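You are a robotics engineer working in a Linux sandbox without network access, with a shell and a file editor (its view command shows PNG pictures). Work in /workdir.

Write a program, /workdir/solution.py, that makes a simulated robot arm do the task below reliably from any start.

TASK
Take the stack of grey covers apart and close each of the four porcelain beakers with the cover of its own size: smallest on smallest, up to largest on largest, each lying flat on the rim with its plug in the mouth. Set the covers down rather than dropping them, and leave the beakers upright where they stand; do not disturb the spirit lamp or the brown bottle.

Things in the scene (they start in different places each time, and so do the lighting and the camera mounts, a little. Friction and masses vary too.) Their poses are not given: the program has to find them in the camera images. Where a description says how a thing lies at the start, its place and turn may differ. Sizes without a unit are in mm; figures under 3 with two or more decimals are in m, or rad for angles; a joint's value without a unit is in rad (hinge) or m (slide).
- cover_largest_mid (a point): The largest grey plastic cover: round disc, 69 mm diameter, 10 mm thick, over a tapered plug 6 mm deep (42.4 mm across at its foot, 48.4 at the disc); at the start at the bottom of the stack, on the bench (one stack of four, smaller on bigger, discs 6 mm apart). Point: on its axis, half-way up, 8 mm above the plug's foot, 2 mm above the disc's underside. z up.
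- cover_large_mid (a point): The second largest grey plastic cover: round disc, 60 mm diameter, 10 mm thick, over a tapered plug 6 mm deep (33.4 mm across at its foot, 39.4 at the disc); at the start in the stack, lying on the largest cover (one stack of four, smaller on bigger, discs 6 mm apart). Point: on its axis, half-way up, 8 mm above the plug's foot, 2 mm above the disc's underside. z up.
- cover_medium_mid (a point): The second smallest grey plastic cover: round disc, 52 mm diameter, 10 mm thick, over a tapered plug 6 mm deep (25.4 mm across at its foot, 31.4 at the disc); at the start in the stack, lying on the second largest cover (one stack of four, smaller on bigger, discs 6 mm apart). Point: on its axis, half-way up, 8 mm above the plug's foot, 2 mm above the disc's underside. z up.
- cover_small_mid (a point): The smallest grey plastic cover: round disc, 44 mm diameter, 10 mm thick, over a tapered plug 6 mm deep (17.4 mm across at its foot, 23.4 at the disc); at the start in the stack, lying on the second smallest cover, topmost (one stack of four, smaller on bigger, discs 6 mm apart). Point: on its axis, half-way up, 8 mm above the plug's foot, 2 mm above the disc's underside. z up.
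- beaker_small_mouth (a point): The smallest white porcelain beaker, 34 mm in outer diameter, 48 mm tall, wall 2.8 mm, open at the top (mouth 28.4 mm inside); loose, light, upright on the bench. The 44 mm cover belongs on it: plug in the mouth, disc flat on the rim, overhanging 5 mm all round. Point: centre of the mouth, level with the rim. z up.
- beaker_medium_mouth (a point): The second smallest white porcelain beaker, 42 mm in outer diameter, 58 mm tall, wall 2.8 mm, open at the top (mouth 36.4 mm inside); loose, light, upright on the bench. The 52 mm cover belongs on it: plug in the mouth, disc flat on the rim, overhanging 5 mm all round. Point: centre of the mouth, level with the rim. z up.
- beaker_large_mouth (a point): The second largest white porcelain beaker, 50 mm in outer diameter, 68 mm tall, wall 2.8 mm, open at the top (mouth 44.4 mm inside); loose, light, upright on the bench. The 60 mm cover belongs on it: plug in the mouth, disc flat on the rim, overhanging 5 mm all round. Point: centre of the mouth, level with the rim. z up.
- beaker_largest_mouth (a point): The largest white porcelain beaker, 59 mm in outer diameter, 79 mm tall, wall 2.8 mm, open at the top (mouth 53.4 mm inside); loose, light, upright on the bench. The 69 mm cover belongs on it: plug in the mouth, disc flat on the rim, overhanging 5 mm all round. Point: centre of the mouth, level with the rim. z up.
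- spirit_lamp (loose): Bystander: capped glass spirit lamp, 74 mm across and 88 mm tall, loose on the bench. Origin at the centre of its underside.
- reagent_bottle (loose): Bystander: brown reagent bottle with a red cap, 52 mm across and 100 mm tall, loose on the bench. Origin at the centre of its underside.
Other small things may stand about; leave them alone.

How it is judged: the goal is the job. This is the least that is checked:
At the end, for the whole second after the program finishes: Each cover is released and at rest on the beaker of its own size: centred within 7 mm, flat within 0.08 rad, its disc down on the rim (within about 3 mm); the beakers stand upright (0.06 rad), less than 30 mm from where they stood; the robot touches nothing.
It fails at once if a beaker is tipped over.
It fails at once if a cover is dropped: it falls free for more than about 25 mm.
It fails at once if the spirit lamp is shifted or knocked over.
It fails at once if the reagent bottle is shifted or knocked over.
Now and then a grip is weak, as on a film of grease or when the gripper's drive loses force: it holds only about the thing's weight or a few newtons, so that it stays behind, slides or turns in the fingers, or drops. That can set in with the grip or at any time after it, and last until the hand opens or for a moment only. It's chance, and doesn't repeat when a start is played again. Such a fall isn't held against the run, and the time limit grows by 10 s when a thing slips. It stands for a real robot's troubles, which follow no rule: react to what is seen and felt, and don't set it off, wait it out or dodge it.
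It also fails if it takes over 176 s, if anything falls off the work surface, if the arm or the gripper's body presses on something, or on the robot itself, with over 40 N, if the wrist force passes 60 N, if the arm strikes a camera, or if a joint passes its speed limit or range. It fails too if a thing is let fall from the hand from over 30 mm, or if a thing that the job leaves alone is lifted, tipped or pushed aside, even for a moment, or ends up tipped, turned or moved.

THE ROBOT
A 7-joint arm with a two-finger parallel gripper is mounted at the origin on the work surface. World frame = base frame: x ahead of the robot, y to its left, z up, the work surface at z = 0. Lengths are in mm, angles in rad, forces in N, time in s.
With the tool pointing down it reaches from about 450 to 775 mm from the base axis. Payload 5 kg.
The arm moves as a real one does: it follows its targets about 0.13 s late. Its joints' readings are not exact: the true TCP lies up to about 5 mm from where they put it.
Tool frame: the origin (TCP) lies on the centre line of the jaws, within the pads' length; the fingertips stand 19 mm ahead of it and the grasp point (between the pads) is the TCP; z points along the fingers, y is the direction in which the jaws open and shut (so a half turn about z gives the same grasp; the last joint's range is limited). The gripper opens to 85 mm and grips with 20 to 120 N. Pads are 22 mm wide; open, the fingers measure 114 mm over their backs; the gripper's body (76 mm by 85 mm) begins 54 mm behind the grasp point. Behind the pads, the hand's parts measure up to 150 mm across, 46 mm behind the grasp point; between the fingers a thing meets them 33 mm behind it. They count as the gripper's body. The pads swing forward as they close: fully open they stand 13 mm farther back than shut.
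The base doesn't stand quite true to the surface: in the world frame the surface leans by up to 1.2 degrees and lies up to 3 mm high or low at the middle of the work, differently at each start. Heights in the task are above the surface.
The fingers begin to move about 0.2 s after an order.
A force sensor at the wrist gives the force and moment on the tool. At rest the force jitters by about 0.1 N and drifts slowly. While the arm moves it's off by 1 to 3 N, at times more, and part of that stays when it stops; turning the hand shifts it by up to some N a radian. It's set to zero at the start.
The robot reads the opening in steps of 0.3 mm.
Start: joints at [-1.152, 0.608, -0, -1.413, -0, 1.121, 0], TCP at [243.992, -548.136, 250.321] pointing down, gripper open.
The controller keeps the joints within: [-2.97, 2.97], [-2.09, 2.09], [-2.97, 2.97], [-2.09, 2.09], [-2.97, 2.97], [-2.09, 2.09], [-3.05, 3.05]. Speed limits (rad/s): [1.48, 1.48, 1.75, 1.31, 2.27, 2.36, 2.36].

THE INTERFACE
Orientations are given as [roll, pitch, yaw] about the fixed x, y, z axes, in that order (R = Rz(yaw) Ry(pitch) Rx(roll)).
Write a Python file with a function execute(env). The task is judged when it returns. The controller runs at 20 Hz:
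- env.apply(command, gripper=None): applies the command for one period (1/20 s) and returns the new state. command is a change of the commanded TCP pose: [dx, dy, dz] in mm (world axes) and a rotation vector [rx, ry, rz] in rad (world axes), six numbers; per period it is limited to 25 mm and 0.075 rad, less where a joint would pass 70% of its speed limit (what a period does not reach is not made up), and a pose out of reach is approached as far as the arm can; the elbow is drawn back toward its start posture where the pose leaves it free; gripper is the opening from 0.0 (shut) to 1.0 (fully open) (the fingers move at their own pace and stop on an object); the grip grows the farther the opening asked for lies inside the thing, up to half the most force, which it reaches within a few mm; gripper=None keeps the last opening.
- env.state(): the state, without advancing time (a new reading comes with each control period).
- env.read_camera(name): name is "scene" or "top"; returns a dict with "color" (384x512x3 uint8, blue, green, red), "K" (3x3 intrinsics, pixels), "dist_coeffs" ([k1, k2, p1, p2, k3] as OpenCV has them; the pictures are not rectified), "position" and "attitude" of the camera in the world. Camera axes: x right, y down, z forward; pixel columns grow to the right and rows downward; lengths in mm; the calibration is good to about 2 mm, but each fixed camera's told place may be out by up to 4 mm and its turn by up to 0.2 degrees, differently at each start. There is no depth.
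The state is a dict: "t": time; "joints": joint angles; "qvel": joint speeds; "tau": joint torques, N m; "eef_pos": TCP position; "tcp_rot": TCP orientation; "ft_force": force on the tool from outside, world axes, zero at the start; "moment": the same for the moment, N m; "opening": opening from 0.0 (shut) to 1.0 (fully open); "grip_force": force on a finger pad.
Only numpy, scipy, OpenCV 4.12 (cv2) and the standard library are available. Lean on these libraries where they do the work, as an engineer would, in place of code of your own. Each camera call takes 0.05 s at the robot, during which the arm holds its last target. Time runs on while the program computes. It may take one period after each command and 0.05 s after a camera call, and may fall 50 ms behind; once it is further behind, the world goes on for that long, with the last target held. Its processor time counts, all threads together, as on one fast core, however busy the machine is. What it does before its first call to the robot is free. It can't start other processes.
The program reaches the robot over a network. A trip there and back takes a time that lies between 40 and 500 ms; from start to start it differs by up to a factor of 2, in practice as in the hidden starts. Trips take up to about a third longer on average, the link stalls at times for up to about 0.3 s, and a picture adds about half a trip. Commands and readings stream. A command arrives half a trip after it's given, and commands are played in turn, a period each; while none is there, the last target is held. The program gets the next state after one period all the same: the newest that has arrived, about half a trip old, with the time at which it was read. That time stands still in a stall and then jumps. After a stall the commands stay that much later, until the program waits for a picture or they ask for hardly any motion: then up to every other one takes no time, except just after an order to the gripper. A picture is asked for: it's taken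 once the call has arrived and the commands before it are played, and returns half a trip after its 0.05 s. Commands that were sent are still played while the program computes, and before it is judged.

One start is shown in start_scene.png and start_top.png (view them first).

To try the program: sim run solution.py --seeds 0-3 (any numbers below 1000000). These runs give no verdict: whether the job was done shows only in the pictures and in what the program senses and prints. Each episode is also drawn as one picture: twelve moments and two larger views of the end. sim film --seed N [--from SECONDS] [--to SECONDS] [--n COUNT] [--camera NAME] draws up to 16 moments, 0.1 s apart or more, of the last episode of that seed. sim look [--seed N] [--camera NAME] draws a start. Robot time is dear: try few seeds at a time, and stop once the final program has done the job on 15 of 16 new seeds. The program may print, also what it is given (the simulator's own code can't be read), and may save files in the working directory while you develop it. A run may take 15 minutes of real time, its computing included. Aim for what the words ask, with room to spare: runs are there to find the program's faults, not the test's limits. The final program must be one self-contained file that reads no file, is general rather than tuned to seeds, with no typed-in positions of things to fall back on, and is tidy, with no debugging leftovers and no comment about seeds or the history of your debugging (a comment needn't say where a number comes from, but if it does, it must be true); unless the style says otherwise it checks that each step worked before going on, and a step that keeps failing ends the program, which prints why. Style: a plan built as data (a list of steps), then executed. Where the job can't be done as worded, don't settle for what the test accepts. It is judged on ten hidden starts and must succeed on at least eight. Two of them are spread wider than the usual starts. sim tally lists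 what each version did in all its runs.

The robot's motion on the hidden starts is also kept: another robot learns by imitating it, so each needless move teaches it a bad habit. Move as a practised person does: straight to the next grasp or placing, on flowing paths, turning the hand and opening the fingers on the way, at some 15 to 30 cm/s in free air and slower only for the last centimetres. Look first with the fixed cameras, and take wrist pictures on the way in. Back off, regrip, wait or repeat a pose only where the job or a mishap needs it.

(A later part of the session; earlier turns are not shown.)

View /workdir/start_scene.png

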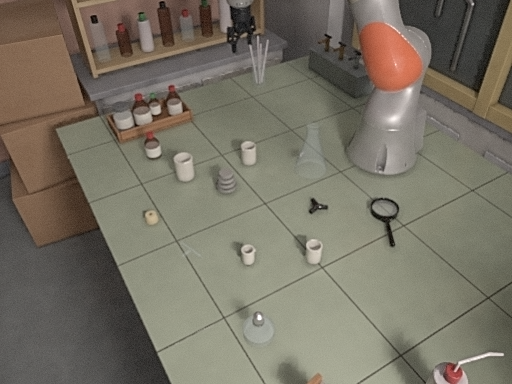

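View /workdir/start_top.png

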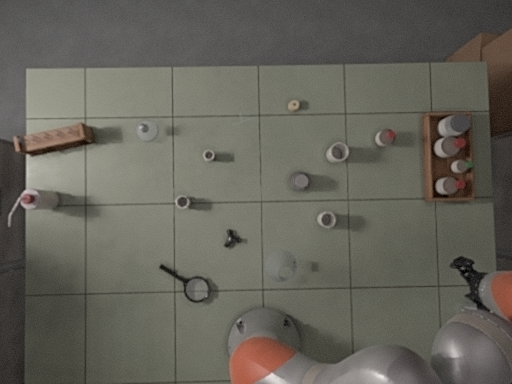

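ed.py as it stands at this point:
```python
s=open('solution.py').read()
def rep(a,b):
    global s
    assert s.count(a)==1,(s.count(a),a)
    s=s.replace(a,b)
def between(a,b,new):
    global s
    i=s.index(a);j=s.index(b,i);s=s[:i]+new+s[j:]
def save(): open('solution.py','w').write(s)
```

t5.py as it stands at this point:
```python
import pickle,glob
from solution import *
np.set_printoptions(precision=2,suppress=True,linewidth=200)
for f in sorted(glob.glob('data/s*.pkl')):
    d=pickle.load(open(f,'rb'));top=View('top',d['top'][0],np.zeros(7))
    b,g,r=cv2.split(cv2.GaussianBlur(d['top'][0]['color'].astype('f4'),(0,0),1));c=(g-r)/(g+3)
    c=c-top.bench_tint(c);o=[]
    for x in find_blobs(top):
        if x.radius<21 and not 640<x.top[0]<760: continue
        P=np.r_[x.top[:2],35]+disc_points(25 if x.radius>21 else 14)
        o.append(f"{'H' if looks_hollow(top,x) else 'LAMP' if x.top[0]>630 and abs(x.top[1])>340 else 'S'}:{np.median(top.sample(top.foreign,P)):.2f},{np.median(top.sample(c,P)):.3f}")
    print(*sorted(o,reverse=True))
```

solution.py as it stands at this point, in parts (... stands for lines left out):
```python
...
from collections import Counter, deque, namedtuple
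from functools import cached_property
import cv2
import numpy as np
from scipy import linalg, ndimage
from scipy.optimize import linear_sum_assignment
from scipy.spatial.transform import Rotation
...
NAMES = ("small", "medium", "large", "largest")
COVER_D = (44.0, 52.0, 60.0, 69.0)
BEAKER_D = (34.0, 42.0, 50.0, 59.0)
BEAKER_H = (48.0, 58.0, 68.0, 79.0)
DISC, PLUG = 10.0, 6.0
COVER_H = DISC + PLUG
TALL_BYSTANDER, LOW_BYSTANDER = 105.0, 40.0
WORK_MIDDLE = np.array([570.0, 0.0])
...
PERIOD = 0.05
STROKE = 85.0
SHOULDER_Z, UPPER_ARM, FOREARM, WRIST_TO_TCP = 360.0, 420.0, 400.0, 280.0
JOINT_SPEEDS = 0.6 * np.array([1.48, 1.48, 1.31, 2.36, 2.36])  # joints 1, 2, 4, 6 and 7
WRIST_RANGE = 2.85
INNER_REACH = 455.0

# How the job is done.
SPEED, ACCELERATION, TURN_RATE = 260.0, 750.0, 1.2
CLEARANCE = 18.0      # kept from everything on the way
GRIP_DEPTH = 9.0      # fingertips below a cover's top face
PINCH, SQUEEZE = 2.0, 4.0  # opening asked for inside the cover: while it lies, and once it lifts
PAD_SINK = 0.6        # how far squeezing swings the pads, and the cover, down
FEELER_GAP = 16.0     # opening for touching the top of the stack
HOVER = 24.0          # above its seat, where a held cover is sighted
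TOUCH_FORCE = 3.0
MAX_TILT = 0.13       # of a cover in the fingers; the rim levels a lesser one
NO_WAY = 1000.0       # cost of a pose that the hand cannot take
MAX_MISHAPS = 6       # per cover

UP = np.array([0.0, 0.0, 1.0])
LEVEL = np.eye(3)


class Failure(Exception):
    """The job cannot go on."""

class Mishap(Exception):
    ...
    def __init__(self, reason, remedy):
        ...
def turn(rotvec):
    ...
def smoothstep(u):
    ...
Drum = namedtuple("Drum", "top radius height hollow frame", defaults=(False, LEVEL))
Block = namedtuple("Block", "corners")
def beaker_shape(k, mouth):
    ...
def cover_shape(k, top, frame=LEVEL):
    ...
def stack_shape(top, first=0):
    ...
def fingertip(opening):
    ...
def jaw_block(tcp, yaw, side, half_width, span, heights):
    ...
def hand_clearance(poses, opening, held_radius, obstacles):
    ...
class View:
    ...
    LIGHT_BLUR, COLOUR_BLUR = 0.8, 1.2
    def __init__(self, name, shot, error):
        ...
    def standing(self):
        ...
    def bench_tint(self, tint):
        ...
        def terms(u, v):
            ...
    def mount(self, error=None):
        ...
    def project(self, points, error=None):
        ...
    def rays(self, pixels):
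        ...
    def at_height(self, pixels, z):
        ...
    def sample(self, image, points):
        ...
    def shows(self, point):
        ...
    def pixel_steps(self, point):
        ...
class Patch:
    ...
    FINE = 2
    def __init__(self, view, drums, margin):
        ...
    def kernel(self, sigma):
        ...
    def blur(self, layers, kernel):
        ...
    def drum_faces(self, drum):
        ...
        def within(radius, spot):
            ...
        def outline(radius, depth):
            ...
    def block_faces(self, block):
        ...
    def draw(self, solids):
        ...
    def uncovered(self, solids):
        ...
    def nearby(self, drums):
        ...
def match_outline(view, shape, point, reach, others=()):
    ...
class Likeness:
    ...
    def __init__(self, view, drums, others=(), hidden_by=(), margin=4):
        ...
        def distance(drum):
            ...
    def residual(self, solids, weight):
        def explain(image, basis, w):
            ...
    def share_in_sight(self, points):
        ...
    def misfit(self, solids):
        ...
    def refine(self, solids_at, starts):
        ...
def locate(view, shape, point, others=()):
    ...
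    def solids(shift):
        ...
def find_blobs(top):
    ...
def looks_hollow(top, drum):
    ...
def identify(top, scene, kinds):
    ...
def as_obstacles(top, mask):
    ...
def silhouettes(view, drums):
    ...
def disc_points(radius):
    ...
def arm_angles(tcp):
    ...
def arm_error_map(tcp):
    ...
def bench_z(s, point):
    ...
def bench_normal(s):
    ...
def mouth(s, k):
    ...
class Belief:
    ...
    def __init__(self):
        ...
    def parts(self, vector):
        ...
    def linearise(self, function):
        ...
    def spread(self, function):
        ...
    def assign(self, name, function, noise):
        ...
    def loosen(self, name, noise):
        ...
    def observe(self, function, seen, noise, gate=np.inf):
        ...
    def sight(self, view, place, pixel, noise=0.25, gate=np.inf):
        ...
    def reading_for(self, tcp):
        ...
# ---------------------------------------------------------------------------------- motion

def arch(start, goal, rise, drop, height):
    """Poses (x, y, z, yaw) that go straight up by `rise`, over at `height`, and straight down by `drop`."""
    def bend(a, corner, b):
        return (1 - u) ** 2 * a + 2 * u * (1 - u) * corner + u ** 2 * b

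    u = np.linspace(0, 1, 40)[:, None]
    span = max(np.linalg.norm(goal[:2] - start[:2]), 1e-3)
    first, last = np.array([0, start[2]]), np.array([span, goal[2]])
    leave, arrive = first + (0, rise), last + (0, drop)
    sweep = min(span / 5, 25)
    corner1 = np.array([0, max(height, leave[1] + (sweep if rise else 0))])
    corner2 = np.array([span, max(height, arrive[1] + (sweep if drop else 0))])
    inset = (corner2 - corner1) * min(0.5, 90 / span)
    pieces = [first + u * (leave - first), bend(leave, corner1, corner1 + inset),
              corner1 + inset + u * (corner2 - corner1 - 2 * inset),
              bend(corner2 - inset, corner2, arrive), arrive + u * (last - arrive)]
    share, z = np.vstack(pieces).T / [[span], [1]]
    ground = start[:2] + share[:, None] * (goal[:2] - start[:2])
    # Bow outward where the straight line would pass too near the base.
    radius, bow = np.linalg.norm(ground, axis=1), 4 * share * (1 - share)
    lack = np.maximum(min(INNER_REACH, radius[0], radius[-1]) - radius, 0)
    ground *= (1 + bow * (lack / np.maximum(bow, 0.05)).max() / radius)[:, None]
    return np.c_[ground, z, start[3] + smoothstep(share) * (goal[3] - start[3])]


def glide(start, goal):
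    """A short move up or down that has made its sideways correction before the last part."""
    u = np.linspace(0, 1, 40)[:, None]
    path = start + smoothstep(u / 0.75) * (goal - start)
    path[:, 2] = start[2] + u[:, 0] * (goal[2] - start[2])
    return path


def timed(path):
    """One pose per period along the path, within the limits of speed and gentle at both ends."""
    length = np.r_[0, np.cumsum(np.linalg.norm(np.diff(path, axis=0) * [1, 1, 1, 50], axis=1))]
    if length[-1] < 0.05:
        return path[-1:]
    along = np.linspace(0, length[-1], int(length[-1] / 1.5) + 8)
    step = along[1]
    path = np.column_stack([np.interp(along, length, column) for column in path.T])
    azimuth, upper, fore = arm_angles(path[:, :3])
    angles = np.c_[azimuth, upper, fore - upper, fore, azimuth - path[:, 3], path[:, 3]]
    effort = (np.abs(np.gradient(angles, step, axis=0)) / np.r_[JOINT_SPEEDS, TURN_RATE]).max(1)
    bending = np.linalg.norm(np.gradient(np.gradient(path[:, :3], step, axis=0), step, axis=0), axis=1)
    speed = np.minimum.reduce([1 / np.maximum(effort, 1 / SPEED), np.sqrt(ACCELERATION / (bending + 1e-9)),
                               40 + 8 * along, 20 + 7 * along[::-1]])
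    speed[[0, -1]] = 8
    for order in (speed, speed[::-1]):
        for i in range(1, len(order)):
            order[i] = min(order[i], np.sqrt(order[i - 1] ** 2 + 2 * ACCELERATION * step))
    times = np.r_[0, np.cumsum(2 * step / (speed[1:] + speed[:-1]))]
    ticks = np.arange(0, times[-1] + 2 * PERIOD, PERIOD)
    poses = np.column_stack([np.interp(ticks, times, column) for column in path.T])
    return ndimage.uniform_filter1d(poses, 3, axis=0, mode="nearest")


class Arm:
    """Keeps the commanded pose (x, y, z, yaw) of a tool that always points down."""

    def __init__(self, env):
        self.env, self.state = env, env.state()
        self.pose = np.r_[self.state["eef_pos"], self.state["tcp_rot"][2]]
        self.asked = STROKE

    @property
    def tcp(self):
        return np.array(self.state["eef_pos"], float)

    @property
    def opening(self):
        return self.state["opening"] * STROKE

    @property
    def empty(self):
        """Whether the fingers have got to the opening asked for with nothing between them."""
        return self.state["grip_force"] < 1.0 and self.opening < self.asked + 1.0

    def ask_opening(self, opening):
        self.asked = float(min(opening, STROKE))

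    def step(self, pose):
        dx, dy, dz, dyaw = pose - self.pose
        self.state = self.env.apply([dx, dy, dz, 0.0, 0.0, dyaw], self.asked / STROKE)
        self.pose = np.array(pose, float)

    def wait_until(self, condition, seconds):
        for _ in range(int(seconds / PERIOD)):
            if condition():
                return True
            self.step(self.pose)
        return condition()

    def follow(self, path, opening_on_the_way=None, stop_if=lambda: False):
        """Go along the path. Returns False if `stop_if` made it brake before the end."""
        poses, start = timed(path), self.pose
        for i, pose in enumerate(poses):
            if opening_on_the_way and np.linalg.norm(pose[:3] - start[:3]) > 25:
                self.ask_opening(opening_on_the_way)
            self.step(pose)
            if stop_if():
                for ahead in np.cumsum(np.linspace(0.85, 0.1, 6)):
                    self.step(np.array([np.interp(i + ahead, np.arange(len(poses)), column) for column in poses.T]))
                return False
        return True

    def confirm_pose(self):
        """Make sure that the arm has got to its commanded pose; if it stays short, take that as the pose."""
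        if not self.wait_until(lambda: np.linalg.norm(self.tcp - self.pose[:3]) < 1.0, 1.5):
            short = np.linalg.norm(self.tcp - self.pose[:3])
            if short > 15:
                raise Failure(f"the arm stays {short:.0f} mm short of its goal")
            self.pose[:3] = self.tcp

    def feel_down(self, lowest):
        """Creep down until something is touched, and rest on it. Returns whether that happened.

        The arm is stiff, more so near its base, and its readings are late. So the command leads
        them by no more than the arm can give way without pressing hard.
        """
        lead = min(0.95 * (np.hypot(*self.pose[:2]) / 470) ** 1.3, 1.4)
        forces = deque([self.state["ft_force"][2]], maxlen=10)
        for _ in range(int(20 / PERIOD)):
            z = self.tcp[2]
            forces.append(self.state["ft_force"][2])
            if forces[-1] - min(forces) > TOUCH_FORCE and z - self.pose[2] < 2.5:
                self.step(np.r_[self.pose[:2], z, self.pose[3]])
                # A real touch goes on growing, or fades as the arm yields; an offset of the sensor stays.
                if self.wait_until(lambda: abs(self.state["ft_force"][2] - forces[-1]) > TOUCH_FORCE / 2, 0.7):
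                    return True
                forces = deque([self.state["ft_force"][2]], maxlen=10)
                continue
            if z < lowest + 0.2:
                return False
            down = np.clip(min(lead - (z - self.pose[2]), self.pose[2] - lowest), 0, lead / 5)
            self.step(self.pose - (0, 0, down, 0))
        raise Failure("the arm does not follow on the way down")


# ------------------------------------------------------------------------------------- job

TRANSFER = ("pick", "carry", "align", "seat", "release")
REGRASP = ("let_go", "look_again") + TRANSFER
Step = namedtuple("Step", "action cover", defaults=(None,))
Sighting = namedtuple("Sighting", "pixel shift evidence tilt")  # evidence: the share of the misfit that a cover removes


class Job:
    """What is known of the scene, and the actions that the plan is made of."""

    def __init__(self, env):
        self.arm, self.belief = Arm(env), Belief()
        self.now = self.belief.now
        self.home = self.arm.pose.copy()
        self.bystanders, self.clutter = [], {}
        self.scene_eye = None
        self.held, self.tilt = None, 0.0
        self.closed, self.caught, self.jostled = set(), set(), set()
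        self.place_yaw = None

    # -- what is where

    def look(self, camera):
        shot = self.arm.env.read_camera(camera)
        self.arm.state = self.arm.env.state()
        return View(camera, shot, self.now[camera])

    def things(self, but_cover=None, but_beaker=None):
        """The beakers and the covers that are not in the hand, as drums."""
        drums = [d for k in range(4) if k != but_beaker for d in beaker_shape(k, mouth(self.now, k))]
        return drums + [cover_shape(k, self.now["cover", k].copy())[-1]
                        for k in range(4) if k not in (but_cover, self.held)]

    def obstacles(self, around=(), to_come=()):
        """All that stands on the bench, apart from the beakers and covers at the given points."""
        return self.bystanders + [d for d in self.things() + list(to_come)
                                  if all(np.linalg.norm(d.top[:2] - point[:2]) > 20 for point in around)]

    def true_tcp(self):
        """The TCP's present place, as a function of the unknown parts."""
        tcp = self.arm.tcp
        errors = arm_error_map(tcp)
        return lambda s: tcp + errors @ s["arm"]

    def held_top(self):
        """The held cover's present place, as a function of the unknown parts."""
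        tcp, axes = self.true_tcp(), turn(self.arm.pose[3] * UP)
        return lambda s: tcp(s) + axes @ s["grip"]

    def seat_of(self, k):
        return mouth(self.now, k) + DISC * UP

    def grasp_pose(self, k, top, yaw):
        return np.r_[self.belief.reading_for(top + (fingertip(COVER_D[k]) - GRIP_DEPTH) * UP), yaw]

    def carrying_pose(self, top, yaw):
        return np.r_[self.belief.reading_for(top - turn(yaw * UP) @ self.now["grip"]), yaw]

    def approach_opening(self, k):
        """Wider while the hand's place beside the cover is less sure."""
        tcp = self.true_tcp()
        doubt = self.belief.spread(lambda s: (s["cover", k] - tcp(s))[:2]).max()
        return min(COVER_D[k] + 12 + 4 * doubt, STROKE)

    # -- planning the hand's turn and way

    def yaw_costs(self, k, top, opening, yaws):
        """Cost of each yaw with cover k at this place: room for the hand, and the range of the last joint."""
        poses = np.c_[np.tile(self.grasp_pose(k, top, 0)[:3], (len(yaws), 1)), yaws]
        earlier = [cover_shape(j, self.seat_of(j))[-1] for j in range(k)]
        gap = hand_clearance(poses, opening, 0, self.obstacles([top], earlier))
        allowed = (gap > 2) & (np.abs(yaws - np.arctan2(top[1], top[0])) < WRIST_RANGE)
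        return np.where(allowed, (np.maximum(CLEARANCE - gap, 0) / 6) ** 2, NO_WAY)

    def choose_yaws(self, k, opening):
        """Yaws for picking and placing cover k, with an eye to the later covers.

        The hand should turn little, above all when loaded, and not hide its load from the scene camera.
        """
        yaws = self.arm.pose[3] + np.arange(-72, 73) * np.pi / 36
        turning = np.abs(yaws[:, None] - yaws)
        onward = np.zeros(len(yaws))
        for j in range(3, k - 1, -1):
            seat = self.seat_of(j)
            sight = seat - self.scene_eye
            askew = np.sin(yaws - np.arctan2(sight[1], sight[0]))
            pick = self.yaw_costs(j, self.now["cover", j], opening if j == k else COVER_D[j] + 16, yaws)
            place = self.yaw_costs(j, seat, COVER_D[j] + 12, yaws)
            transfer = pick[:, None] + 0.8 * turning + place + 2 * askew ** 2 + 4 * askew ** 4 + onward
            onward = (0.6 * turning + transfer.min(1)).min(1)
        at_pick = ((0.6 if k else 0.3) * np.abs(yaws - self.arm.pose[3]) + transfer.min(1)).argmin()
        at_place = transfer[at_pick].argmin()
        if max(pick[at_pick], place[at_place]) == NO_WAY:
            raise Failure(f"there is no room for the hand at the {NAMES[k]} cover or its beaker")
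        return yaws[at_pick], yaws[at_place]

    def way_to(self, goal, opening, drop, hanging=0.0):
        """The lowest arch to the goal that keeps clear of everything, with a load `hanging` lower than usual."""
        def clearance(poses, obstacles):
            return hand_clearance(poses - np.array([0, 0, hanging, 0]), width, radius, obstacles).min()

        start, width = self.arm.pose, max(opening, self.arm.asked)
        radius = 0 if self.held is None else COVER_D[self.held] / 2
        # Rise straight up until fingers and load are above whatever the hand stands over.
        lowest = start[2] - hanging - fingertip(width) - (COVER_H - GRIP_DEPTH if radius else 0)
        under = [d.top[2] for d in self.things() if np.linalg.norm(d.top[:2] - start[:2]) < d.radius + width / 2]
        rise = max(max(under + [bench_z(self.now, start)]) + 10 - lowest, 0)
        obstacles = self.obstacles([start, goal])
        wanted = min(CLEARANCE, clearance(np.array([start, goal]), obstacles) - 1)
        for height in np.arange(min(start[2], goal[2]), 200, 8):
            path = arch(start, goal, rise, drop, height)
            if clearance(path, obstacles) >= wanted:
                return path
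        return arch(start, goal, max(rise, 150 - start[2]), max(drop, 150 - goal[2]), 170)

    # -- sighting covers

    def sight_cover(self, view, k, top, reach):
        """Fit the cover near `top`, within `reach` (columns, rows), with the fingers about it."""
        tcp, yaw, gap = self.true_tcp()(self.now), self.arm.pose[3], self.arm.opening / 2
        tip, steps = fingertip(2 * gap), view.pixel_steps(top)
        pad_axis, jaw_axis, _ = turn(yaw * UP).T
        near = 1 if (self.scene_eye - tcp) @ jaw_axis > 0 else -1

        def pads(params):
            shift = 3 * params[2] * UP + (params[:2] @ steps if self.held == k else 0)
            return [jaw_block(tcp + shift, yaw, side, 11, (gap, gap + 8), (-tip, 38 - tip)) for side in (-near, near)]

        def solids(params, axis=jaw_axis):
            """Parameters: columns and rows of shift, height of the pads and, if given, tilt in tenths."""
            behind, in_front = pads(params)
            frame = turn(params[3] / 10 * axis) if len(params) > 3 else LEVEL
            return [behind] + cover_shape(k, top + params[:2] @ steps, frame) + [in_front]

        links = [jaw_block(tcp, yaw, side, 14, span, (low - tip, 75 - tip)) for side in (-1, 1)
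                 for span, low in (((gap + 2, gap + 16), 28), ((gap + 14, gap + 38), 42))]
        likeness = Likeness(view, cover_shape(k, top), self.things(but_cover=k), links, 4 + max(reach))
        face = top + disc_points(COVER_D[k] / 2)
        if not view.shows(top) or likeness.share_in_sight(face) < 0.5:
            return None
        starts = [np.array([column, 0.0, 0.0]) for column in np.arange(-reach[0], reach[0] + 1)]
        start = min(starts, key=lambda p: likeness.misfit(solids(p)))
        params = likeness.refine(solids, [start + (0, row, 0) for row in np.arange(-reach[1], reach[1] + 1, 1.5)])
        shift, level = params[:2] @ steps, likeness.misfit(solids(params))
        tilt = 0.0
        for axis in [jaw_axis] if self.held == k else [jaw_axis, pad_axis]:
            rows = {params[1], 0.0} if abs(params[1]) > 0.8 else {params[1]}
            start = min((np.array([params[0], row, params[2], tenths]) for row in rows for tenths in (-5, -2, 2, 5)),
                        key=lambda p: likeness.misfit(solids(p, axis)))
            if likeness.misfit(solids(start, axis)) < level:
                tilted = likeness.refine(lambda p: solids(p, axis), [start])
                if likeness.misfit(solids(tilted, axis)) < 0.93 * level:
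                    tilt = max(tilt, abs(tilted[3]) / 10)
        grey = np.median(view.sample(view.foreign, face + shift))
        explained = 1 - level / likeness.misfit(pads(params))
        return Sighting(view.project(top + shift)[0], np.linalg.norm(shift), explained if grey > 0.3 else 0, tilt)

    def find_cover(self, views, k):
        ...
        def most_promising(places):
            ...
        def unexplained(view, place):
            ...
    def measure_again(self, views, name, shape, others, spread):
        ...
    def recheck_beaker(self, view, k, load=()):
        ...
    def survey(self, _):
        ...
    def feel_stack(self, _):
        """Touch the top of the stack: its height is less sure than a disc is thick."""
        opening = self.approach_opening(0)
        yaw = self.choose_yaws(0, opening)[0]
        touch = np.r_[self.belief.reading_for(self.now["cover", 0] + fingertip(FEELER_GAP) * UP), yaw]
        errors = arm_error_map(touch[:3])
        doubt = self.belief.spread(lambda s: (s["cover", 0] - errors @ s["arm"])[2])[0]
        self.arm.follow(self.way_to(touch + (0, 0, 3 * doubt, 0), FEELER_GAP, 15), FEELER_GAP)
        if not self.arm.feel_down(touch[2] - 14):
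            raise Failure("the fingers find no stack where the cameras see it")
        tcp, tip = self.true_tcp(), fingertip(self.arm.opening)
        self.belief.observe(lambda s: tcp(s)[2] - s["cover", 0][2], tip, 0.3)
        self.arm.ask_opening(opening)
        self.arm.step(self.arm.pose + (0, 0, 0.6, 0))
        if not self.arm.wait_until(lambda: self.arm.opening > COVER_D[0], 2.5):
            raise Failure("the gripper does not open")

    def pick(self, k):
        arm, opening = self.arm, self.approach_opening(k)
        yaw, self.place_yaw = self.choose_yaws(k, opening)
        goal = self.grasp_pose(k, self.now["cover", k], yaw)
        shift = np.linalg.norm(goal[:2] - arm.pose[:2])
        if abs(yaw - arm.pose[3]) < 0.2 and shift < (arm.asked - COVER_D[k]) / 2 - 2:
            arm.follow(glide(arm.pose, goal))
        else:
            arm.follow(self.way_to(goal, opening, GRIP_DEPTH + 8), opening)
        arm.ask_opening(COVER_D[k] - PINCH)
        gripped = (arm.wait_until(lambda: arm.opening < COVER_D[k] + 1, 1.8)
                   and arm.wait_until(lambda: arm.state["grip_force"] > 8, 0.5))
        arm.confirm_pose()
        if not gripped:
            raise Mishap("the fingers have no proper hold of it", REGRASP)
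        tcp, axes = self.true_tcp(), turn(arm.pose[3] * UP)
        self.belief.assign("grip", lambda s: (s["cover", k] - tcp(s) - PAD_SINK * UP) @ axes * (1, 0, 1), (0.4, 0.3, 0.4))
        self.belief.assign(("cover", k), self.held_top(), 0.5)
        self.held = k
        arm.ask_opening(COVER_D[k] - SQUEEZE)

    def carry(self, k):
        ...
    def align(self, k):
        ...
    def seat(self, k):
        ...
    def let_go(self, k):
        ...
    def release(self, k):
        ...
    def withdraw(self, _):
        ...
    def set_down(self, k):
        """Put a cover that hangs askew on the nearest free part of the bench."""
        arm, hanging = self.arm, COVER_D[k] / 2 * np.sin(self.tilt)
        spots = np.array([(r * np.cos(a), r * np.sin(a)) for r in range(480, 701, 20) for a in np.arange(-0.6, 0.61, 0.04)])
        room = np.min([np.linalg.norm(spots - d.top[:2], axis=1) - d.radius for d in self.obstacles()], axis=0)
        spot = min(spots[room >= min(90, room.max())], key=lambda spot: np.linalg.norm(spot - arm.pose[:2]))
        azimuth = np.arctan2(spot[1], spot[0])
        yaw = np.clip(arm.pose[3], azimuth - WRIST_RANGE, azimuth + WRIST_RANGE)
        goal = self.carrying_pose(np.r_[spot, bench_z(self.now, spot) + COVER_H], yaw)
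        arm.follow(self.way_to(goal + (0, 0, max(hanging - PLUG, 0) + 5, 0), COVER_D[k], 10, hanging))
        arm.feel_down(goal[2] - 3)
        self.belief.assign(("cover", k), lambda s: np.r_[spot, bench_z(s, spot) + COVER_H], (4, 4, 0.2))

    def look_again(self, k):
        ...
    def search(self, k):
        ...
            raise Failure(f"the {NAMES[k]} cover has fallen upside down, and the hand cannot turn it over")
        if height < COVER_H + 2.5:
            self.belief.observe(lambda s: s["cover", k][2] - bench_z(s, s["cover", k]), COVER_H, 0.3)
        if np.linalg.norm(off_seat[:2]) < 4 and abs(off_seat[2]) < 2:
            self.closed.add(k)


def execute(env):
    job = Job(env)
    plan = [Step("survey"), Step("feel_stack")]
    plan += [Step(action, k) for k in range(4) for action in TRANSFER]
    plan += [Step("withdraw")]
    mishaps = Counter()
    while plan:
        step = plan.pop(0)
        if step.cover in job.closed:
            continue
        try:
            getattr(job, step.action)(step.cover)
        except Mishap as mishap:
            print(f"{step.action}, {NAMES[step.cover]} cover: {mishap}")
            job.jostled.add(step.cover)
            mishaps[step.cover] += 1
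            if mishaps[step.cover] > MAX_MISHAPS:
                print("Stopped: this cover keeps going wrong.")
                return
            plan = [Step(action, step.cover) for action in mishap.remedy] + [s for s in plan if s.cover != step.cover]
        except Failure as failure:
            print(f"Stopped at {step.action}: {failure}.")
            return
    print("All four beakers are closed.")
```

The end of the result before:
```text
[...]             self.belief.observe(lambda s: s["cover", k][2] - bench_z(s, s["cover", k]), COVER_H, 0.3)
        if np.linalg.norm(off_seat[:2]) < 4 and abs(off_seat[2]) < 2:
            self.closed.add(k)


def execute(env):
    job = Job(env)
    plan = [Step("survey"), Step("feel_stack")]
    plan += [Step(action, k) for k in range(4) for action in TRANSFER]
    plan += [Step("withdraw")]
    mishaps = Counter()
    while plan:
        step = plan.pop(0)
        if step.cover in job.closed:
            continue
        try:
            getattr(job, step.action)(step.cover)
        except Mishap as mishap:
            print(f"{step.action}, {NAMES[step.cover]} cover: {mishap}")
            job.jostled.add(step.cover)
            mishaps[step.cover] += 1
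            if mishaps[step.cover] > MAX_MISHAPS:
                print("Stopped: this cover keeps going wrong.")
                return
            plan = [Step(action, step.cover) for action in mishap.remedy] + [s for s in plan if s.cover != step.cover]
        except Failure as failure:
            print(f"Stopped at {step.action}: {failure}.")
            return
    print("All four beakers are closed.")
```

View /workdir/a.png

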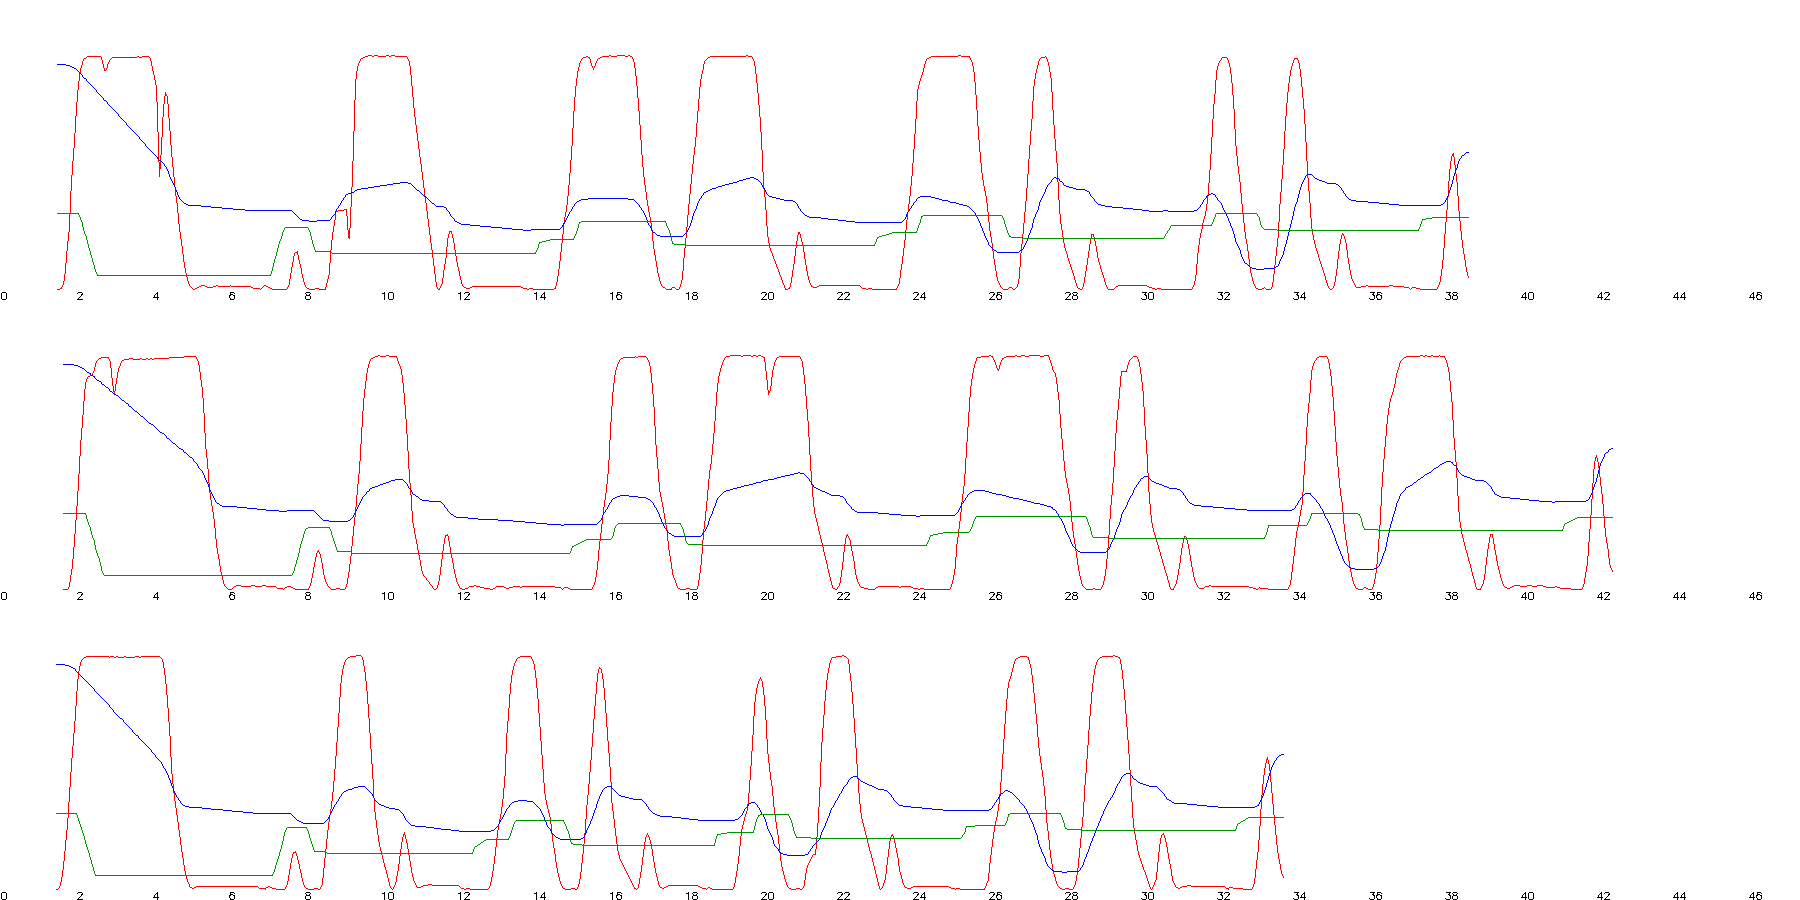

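```bash
cd /workdir; python3 - <<'E'
from ed import *
between("    def way_to(","    # -- sighting covers",'''    def way_to(self, goal, opening, drop, hanging=0.0):
        """The lowest arch to the goal that keeps clear of everything, with a load `hanging` lower than usual."""
        def clearance(poses, obstacles):
            lowered = poses - np.array([0, 0, hanging, 0])
            return min(hand_clearance(lowered, width, radius, obstacles).min() for width in widths)

        start = self.arm.pose
        widths = {opening, self.arm.asked} if self.held is None else {opening}
        radius = 0 if self.held is None else COVER_D[self.held] / 2
        # Rise straight up until fingers and load are above whatever the hand stands over.
        lowest = start[2] - hanging - fingertip(self.arm.opening) - (COVER_H - GRIP_DEPTH if radius else 0)
        things = self.things()
        under = [d.top[2] for d in things if np.linalg.norm(d.top[:2] - start[:2]) < d.radius + max(widths) / 2]
        rise = max(max(under + [bench_z(self.now, start)]) + LIFT - lowest, 0)
        others = self.obstacles([start, goal])
        wanted = min(CLEARANCE, clearance(np.array([start, goal]), others) - 1)
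        # What the hand comes from and goes to may be near only on the straight ends of the arch.
        ends = np.array([start + (0, 0, rise, 0), goal + (0, 0, drop, 0)])
        wanted_between = min(LIFT, clearance(ends, things)) - 1
        for height in np.arange(min(start[2], goal[2]), 200, 8):
            path = arch(start, goal, rise, drop, height)
            if clearance(path[PIECE:-PIECE], things) >= wanted_between and clearance(path, others) >= wanted:
                return path
        return arch(start, goal, max(rise, 150 - start[2]), max(drop, 150 - goal[2]), 170)

''')
rep("GRIP_DEPTH = 9.0 ","LIFT = 13.0           # straight up from a thing, or down to it, the hand goes at least this far above it\nGRIP_DEPTH = 9.0 ")
rep("GRIP_DEPTH + 8)","GRIP_DEPTH + LIFT)")
s_=None
import ed
ed.s=ed.s.replace("np.linspace(0, 1, 40)[:, None]","np.linspace(0, 1, PIECE)[:, None]")
rep("UP = np.array","PIECE = 40            # poses in each piece of a path\n\nUP = np.array")
rep("NO_WAY = 1000.0       # cost of a pose that the hand cannot take\nMAX_MISHAPS = 6       # per cover\n\nPIECE","NO_WAY = 1000.0       # cost of a pose that the hand cannot take\nMAX_MISHAPS = 6       # per cover\nPIECE")
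rep("LIFT = 13.0           # straight up from a thing, or down to it, the hand goes at least this far above it","LIFT = 13.0           # above a thing, where the hand's straight rise ends and its descent begins")
between("    def feel_down(","\n\n# -------",'''    def feel_down(self, lowest, load_may_slide=True):
        """Creep down until something is touched, and rest on it. Returns whether that happened.

        The arm is stiff, more so near its base, and its readings are late. So the command leads
        them by no more than the arm can give way without pressing hard.
        """
        def touch_is_real():
            # It goes on growing, or fades as the arm yields; an offset of the sensor would stay.
            change = self.state["ft_force"][2] - forces[-1]
            return (abs(change) if load_may_slide else change) > TOUCH_FORCE / 2

        lead = min(0.95 * (np.hypot(*self.pose[:2]) / 470) ** 1.3, 1.4)
        forces = deque(maxlen=10)
        for _ in range(int(25 / PERIOD)):
            z = self.tcp[2]
            forces.append(self.state["ft_force"][2])
            if forces[-1] - min(forces) > TOUCH_FORCE and z - self.pose[2] < 2.5:
                self.step(np.r_[self.pose[:2], z, self.pose[3]])
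                if self.wait_until(touch_is_real, 0.7):
                    return True
                forces.clear()
            elif z < lowest + 0.2:
                return False
            else:
                down = np.clip(min(lead - (z - self.pose[2]), self.pose[2] - lowest), 0, lead / 5)
                self.step(self.pose - (0, 0, down, 0))
        raise Failure("the arm does not follow on the way down")
''')
rep("feel_down(touch[2] - 14)","feel_down(touch[2] - 14, load_may_slide=False)")
between("def execute(env)","    mishaps = Counter()",'''def build_plan():
    transfers = [Step(action, k) for k in range(4) for action in TRANSFER]
    return [Step("survey"), Step("feel_stack"), *transfers, Step("withdraw")]


def execute(env):
    job, plan = Job(env), build_plan()
''')
rep('''                print("Stopped: this cover keeps going wrong.")''','''                print(f"Stopped: the {NAMES[step.cover]} cover keeps going wrong.")''')
rep('''Sighting = namedtuple("Sighting", "pixel shift evidence tilt")  # evidence: the share of the misfit that a cover removes''','''# `shift` is from the expected place; `evidence` is the share of the misfit that drawing the cover removes.
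Sighting = namedtuple("Sighting", "pixel shift evidence tilt")''')
rep('''        self.closed, self.caught, self.jostled = set(), set(), set()
''','''        self.closed = set()
        self.caught = set()    # covers that have once caught on the rim
        self.jostled = set()   # beakers that a mishap may have pushed
''')
rep('''        self.belief.assign("grip", lambda s: (s["cover", k] - tcp(s) - PAD_SINK * UP) @ axes * (1, 0, 1), (0.4, 0.3, 0.4))
''','''        # The jaws centre the cover between them; along the pads it stays where it lay.
        self.belief.assign("grip", lambda s: (s["cover", k] - tcp(s) - PAD_SINK * UP) @ axes * (1, 0, 1),
                           (0.4, 0.3, 0.4))
''')
rep('''        spots = np.array([(r * np.cos(a), r * np.sin(a)) for r in range(480, 701, 20) for a in np.arange(-0.6, 0.61, 0.04)])
''','''        radii, azimuths = np.mgrid[480:701:20, -0.6:0.61:0.04].reshape(2, -1)
        spots = np.c_[radii * np.cos(azimuths), radii * np.sin(azimuths)]
''')
rep('''        """Fit the cover near `top`, within `reach` (columns, rows), with the fingers about it."""''','''        """Fit the cover near `top`, within `reach` (columns, rows), with the fingers about it. None if hidden."""''')
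ed.save()
E
awk 'length>120{print FILENAME": "FNR}' solution.py; python3 -m pyflakes solution.py 2>&1 | head
cat > t9.py <<'E'
import pickle,glob,time
from solution import *
np.set_printoptions(precision=2,suppress=True,linewidth=200)
class E:
    def __init__(s,d): s.d=d
    def state(s): return s.d['state']
    def read_camera(s,n): return s.d[n][0]
for f in sorted(glob.glob('data/s*.pkl')):
    j=Job(E(pickle.load(open(f,'rb'))));j.survey(0);a=j.arm;o=[];a.state=dict(a.state);T=0
    for k in range(4):
        op=COVER_D[k]+(26 if k==0 else 16);t=time.process_time()
        y,yp=j.choose_yaws(k,op);g=j.grasp_pose(k,j.now['cover',k],y);p=j.way_to(g,op,22);T=max(T,time.process_time()-t)
        c1=hand_clearance(p[40:-40],op,0,j.obstacles()).min();c0=hand_clearance(g,op,0,j.obstacles([g])).min();a.pose=g;j.held=k;a.asked=COVER_D[k]-4;a.state['opening']=COVER_D[k]/85
        g=j.grasp_pose(k,j.seat_of(k)+24*UP,yp);q=j.way_to(g,COVER_D[k],4);c2=hand_clearance(q[40:-40],COVER_D[k],COVER_D[k]/2,j.obstacles()).min()
        j.held=None;j.now['cover',k][:]=j.seat_of(k);a.pose=g-(0,0,24,0);a.asked=COVER_D[k]+12;a.state['opening']=a.asked/85
        o.append(f"{y:5.2f}>{yp:5.2f} c{c0:3.0f},{c1:3.0f},{c2:3.0f} h{q[:,2].max():4.0f}")
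    print(f[5:13],' | '.join(o),f'{T:.2f}')
E
OPENBLAS_NUM_THREADS=1 python3 t9.py
```

```text
solution.py: 258
s0.pkl -1.94>-1.94 c100, 19, 13 h 113 | -2.11>-2.11 c100, 16, 13 h 128 | -2.11>-2.11 c100, 17, 13 h 139 | -2.11>-2.11 c100, 18, 17 h 131 0.02
s1.pkl -2.11>-2.11 c 32, 19, 13 h 117 | -2.11>-2.11 c 31, 16, 13 h 120 | -2.11>-2.11 c 16, 17, 13 h 129 | -1.68>-1.94 c 21, 18, 17 h 131 0.02
s2.pkl -2.02>-2.02 c 59, 19, 13 h 116 | -2.02>-2.02 c 59, 16, 13 h 122 | -2.02>-2.02 c 59, 17, 13 h 125 | -2.02>-2.02 c 58, 18, 22 h 135 0.03
s3.pkl -2.02>-2.02 c100, 19, 13 h 115 | -2.02>-2.02 c100, 16, 13 h 121 | -2.02>-2.02 c100, 17, 13 h 120 | -2.02>-2.02 c100, 17, 12 h 129 0.02
s4.pkl -2.02>-2.02 c100, 19, 13 h 119 | -2.02>-2.02 c100, 16, 13 h 119 | -2.11>-2.11 c100, 17, 13 h 127 | -2.11>-2.11 c100, 18, 20 h 136 0.03
s5.pkl -2.11>-2.11 c100, 19, 13 h 114 | -2.11>-2.11 c100, 16, 13 h 119 | -2.11>-2.11 c100, 17, 13 h 131 | -2.02>-2.02 c100, 18, 18 h 129 0.03
s6.pkl -2.02>-2.02 c 80, 19, 13 h 118 | -2.02>-2.02 c 80, 16, 13 h 123 | -2.02>-2.02 c 80, 17, 13 h 127 | -2.02>-2.02 c 79, 18, 22 h 132 0.03
s7.pkl -2.02>-2.02 c 59, 19, 13 h 119 | -2.02>-2.02 c 43, 16, 13 h 121 | -2.02>-2.02 c 43, 17, 13 h 121 | -2.02>-2.02 c 38, 17, 19 h 140 0.02
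s_402341 -2.02>-2.02 c100, 19, 13 h 119 | -2.02>-2.02 c100, 16, 13 h 121 | -2.02>-2.02 c100, 17, 13 h 125 | -2.02>-2.02 c100, 18, 19 h 136 0.03
s_408074 -1.94>-1.94 c100, 19, 13 h 118 | -2.02>-2.02 c100, 16, 13 h 120 | -2.02>-2.02 c100, 17, 13 h 123 | -2.11>-2.11 c100, 18, 22 h 133 0.06
s_408934 -2.02>-2.02 c 72, 19, 13 h 115 | -2.02>-2.02 c 67, 16, 13 h 118 | -2.02>-2.02 c 54, 17, 13 h 130 | -2.02>-2.02 c 54, 18, 22 h 137 0.03
s_412853 -2.02>-2.02 c100, 19, 13 h 121 | -2.02>-2.02 c100, 15, 13 h 120 | -2.02>-2.02 c100, 17, 13 h 131 | -2.02>-2.02 c100, 18, 13 h 129 0.03
s_413290 -2.20>-2.20 c100, 19, 13 h 119 | -1.59>-1.59 c100, 16, 13 h 117 | -1.85>-1.85 c100, 17, 13 h 125 | -1.85>-1.85 c100, 16, 16 h 128 0.02
s_417194 -2.02>-2.02 c 23, 19, 13 h 117 | -2.02>-2.02 c 20, 16, 13 h 121 | -2.20>-2.20 c 23, 17, 13 h 125 | -2.20>-2.20 c 18, 13, 18 h 167 0.03
s_424560 -1.94>-1.94 c100, 19, 13 h 116 | -1.94>-1.94 c100, 16, 13 h 120 | -1.94>-1.94 c100, 17, 13 h 130 | -1.94>-1.94 c100, 18, 22 h 140 0.02
s_427304 -2.11>-2.11 c 27, 19, 13 h 124 | -2.02>-2.02 c 31, 16, 13 h 147 | -2.02>-2.02 c 31, 17, 13 h 129 | -2.02>-2.02 c 31, 18, 22 h 133 0.11
s_427499 -2.11>-2.11 c 46, 19, 13 h 119 | -2.11>-2.11 c 40, 16, 13 h 119 | -2.11>-2.11 c 38, 17, 12 h 121 | -2.11>-2.11 c 32, 18, 19 h 129 0.03
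s_427809 -2.02>-2.02 c100, 19, 13 h 114 | -2.11>-2.11 c100, 16, 13 h 130 | -2.11>-2.11 c100, 17, 13 h 123 | -2.11>-2.11 c100, 16, 21 h 134 0.05
s_429436 -2.20>-2.20 c100, 19, 13 h 116 | -2.02>-2.02 c100, 16, 13 h 118 | -2.02>-2.02 c100, 17, 13 h 128 | -2.02>-2.02 c100, 18, 14 h 127 0.02
s_430329 -1.94>-1.94 c 22, 19, 13 h 114 | -1.59>-1.76 c 19, 16, 13 h 119 | -1.59>-2.02 c 18, 17, 13 h 126 | -1.59>-1.76 c 17, 17, 13 h 132 0.03
s_440632 -2.11>-2.11 c 59, 19, 13 h 118 | -2.11>-2.11 c 59, 16, 13 h 121 | -2.11>-2.11 c 58, 17, 13 h 129 | -2.02>-2.02 c 56, 18, 22 h 131 0.04
s_442417 -2.02>-2.02 c 49, 19, 13 h 116 | -2.11>-2.11 c 36, 16, 13 h 123 | -2.11>-2.11 c 35, 17, 13 h 122 | -2.11>-2.11 c 34, 18, 14 h 133 0.02
s_444961 -2.11>-2.11 c 33, 19, 13 h 125 | -2.11>-2.11 c 28, 16, 13 h 111 | -2.11>-2.11 c 17, 16, 13 h 126 | -2.11>-2.11 c 17, 17, 17 h 129 0.03
s_452584 -2.20>-2.20 c 69, 19, 13 h 117 | -2.20>-2.20 c 69, 16, 13 h 121 | -2.20>-2.20 c 68, 17, 13 h 124 | -2.20>-2.20 c 67, 18, 22 h 131 0.02
s_455254  0.86> 0.86 c100, 19, 13 h 116 |  0.86> 0.86 c100, 16, 13 h 122 |  1.03> 1.03 c100, 17, 13 h 122 |  1.03> 1.03 c100, 18, 21 h 135 0.03
s_464002  0.77> 0.94 c 18, 19, 13 h 116 |  0.68> 0.68 c 19, 16, 13 h 121 |  0.68> 0.86 c 18, 17, 13 h 126 |  0.68> 0.86 c 18, 18, 14 h 133 0.02
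s_468558 -1.94>-1.94 c100, 19, 13 h 117 | -1.94>-1.94 c100, 16, 13 h 116 | -2.02>-2.02 c100, 17, 13 h 127 | -2.02>-2.02 c100, 18, 22 h 130 0.03
s_469455 -2.02>-2.02 c100, 19, 13 h 118 | -2.02>-2.02 c100, 16, 13 h 120 | -2.11>-2.11 c100, 17, 13 h 132 | -2.11>-2.11 c100, 18, 22 h 134 0.05
```

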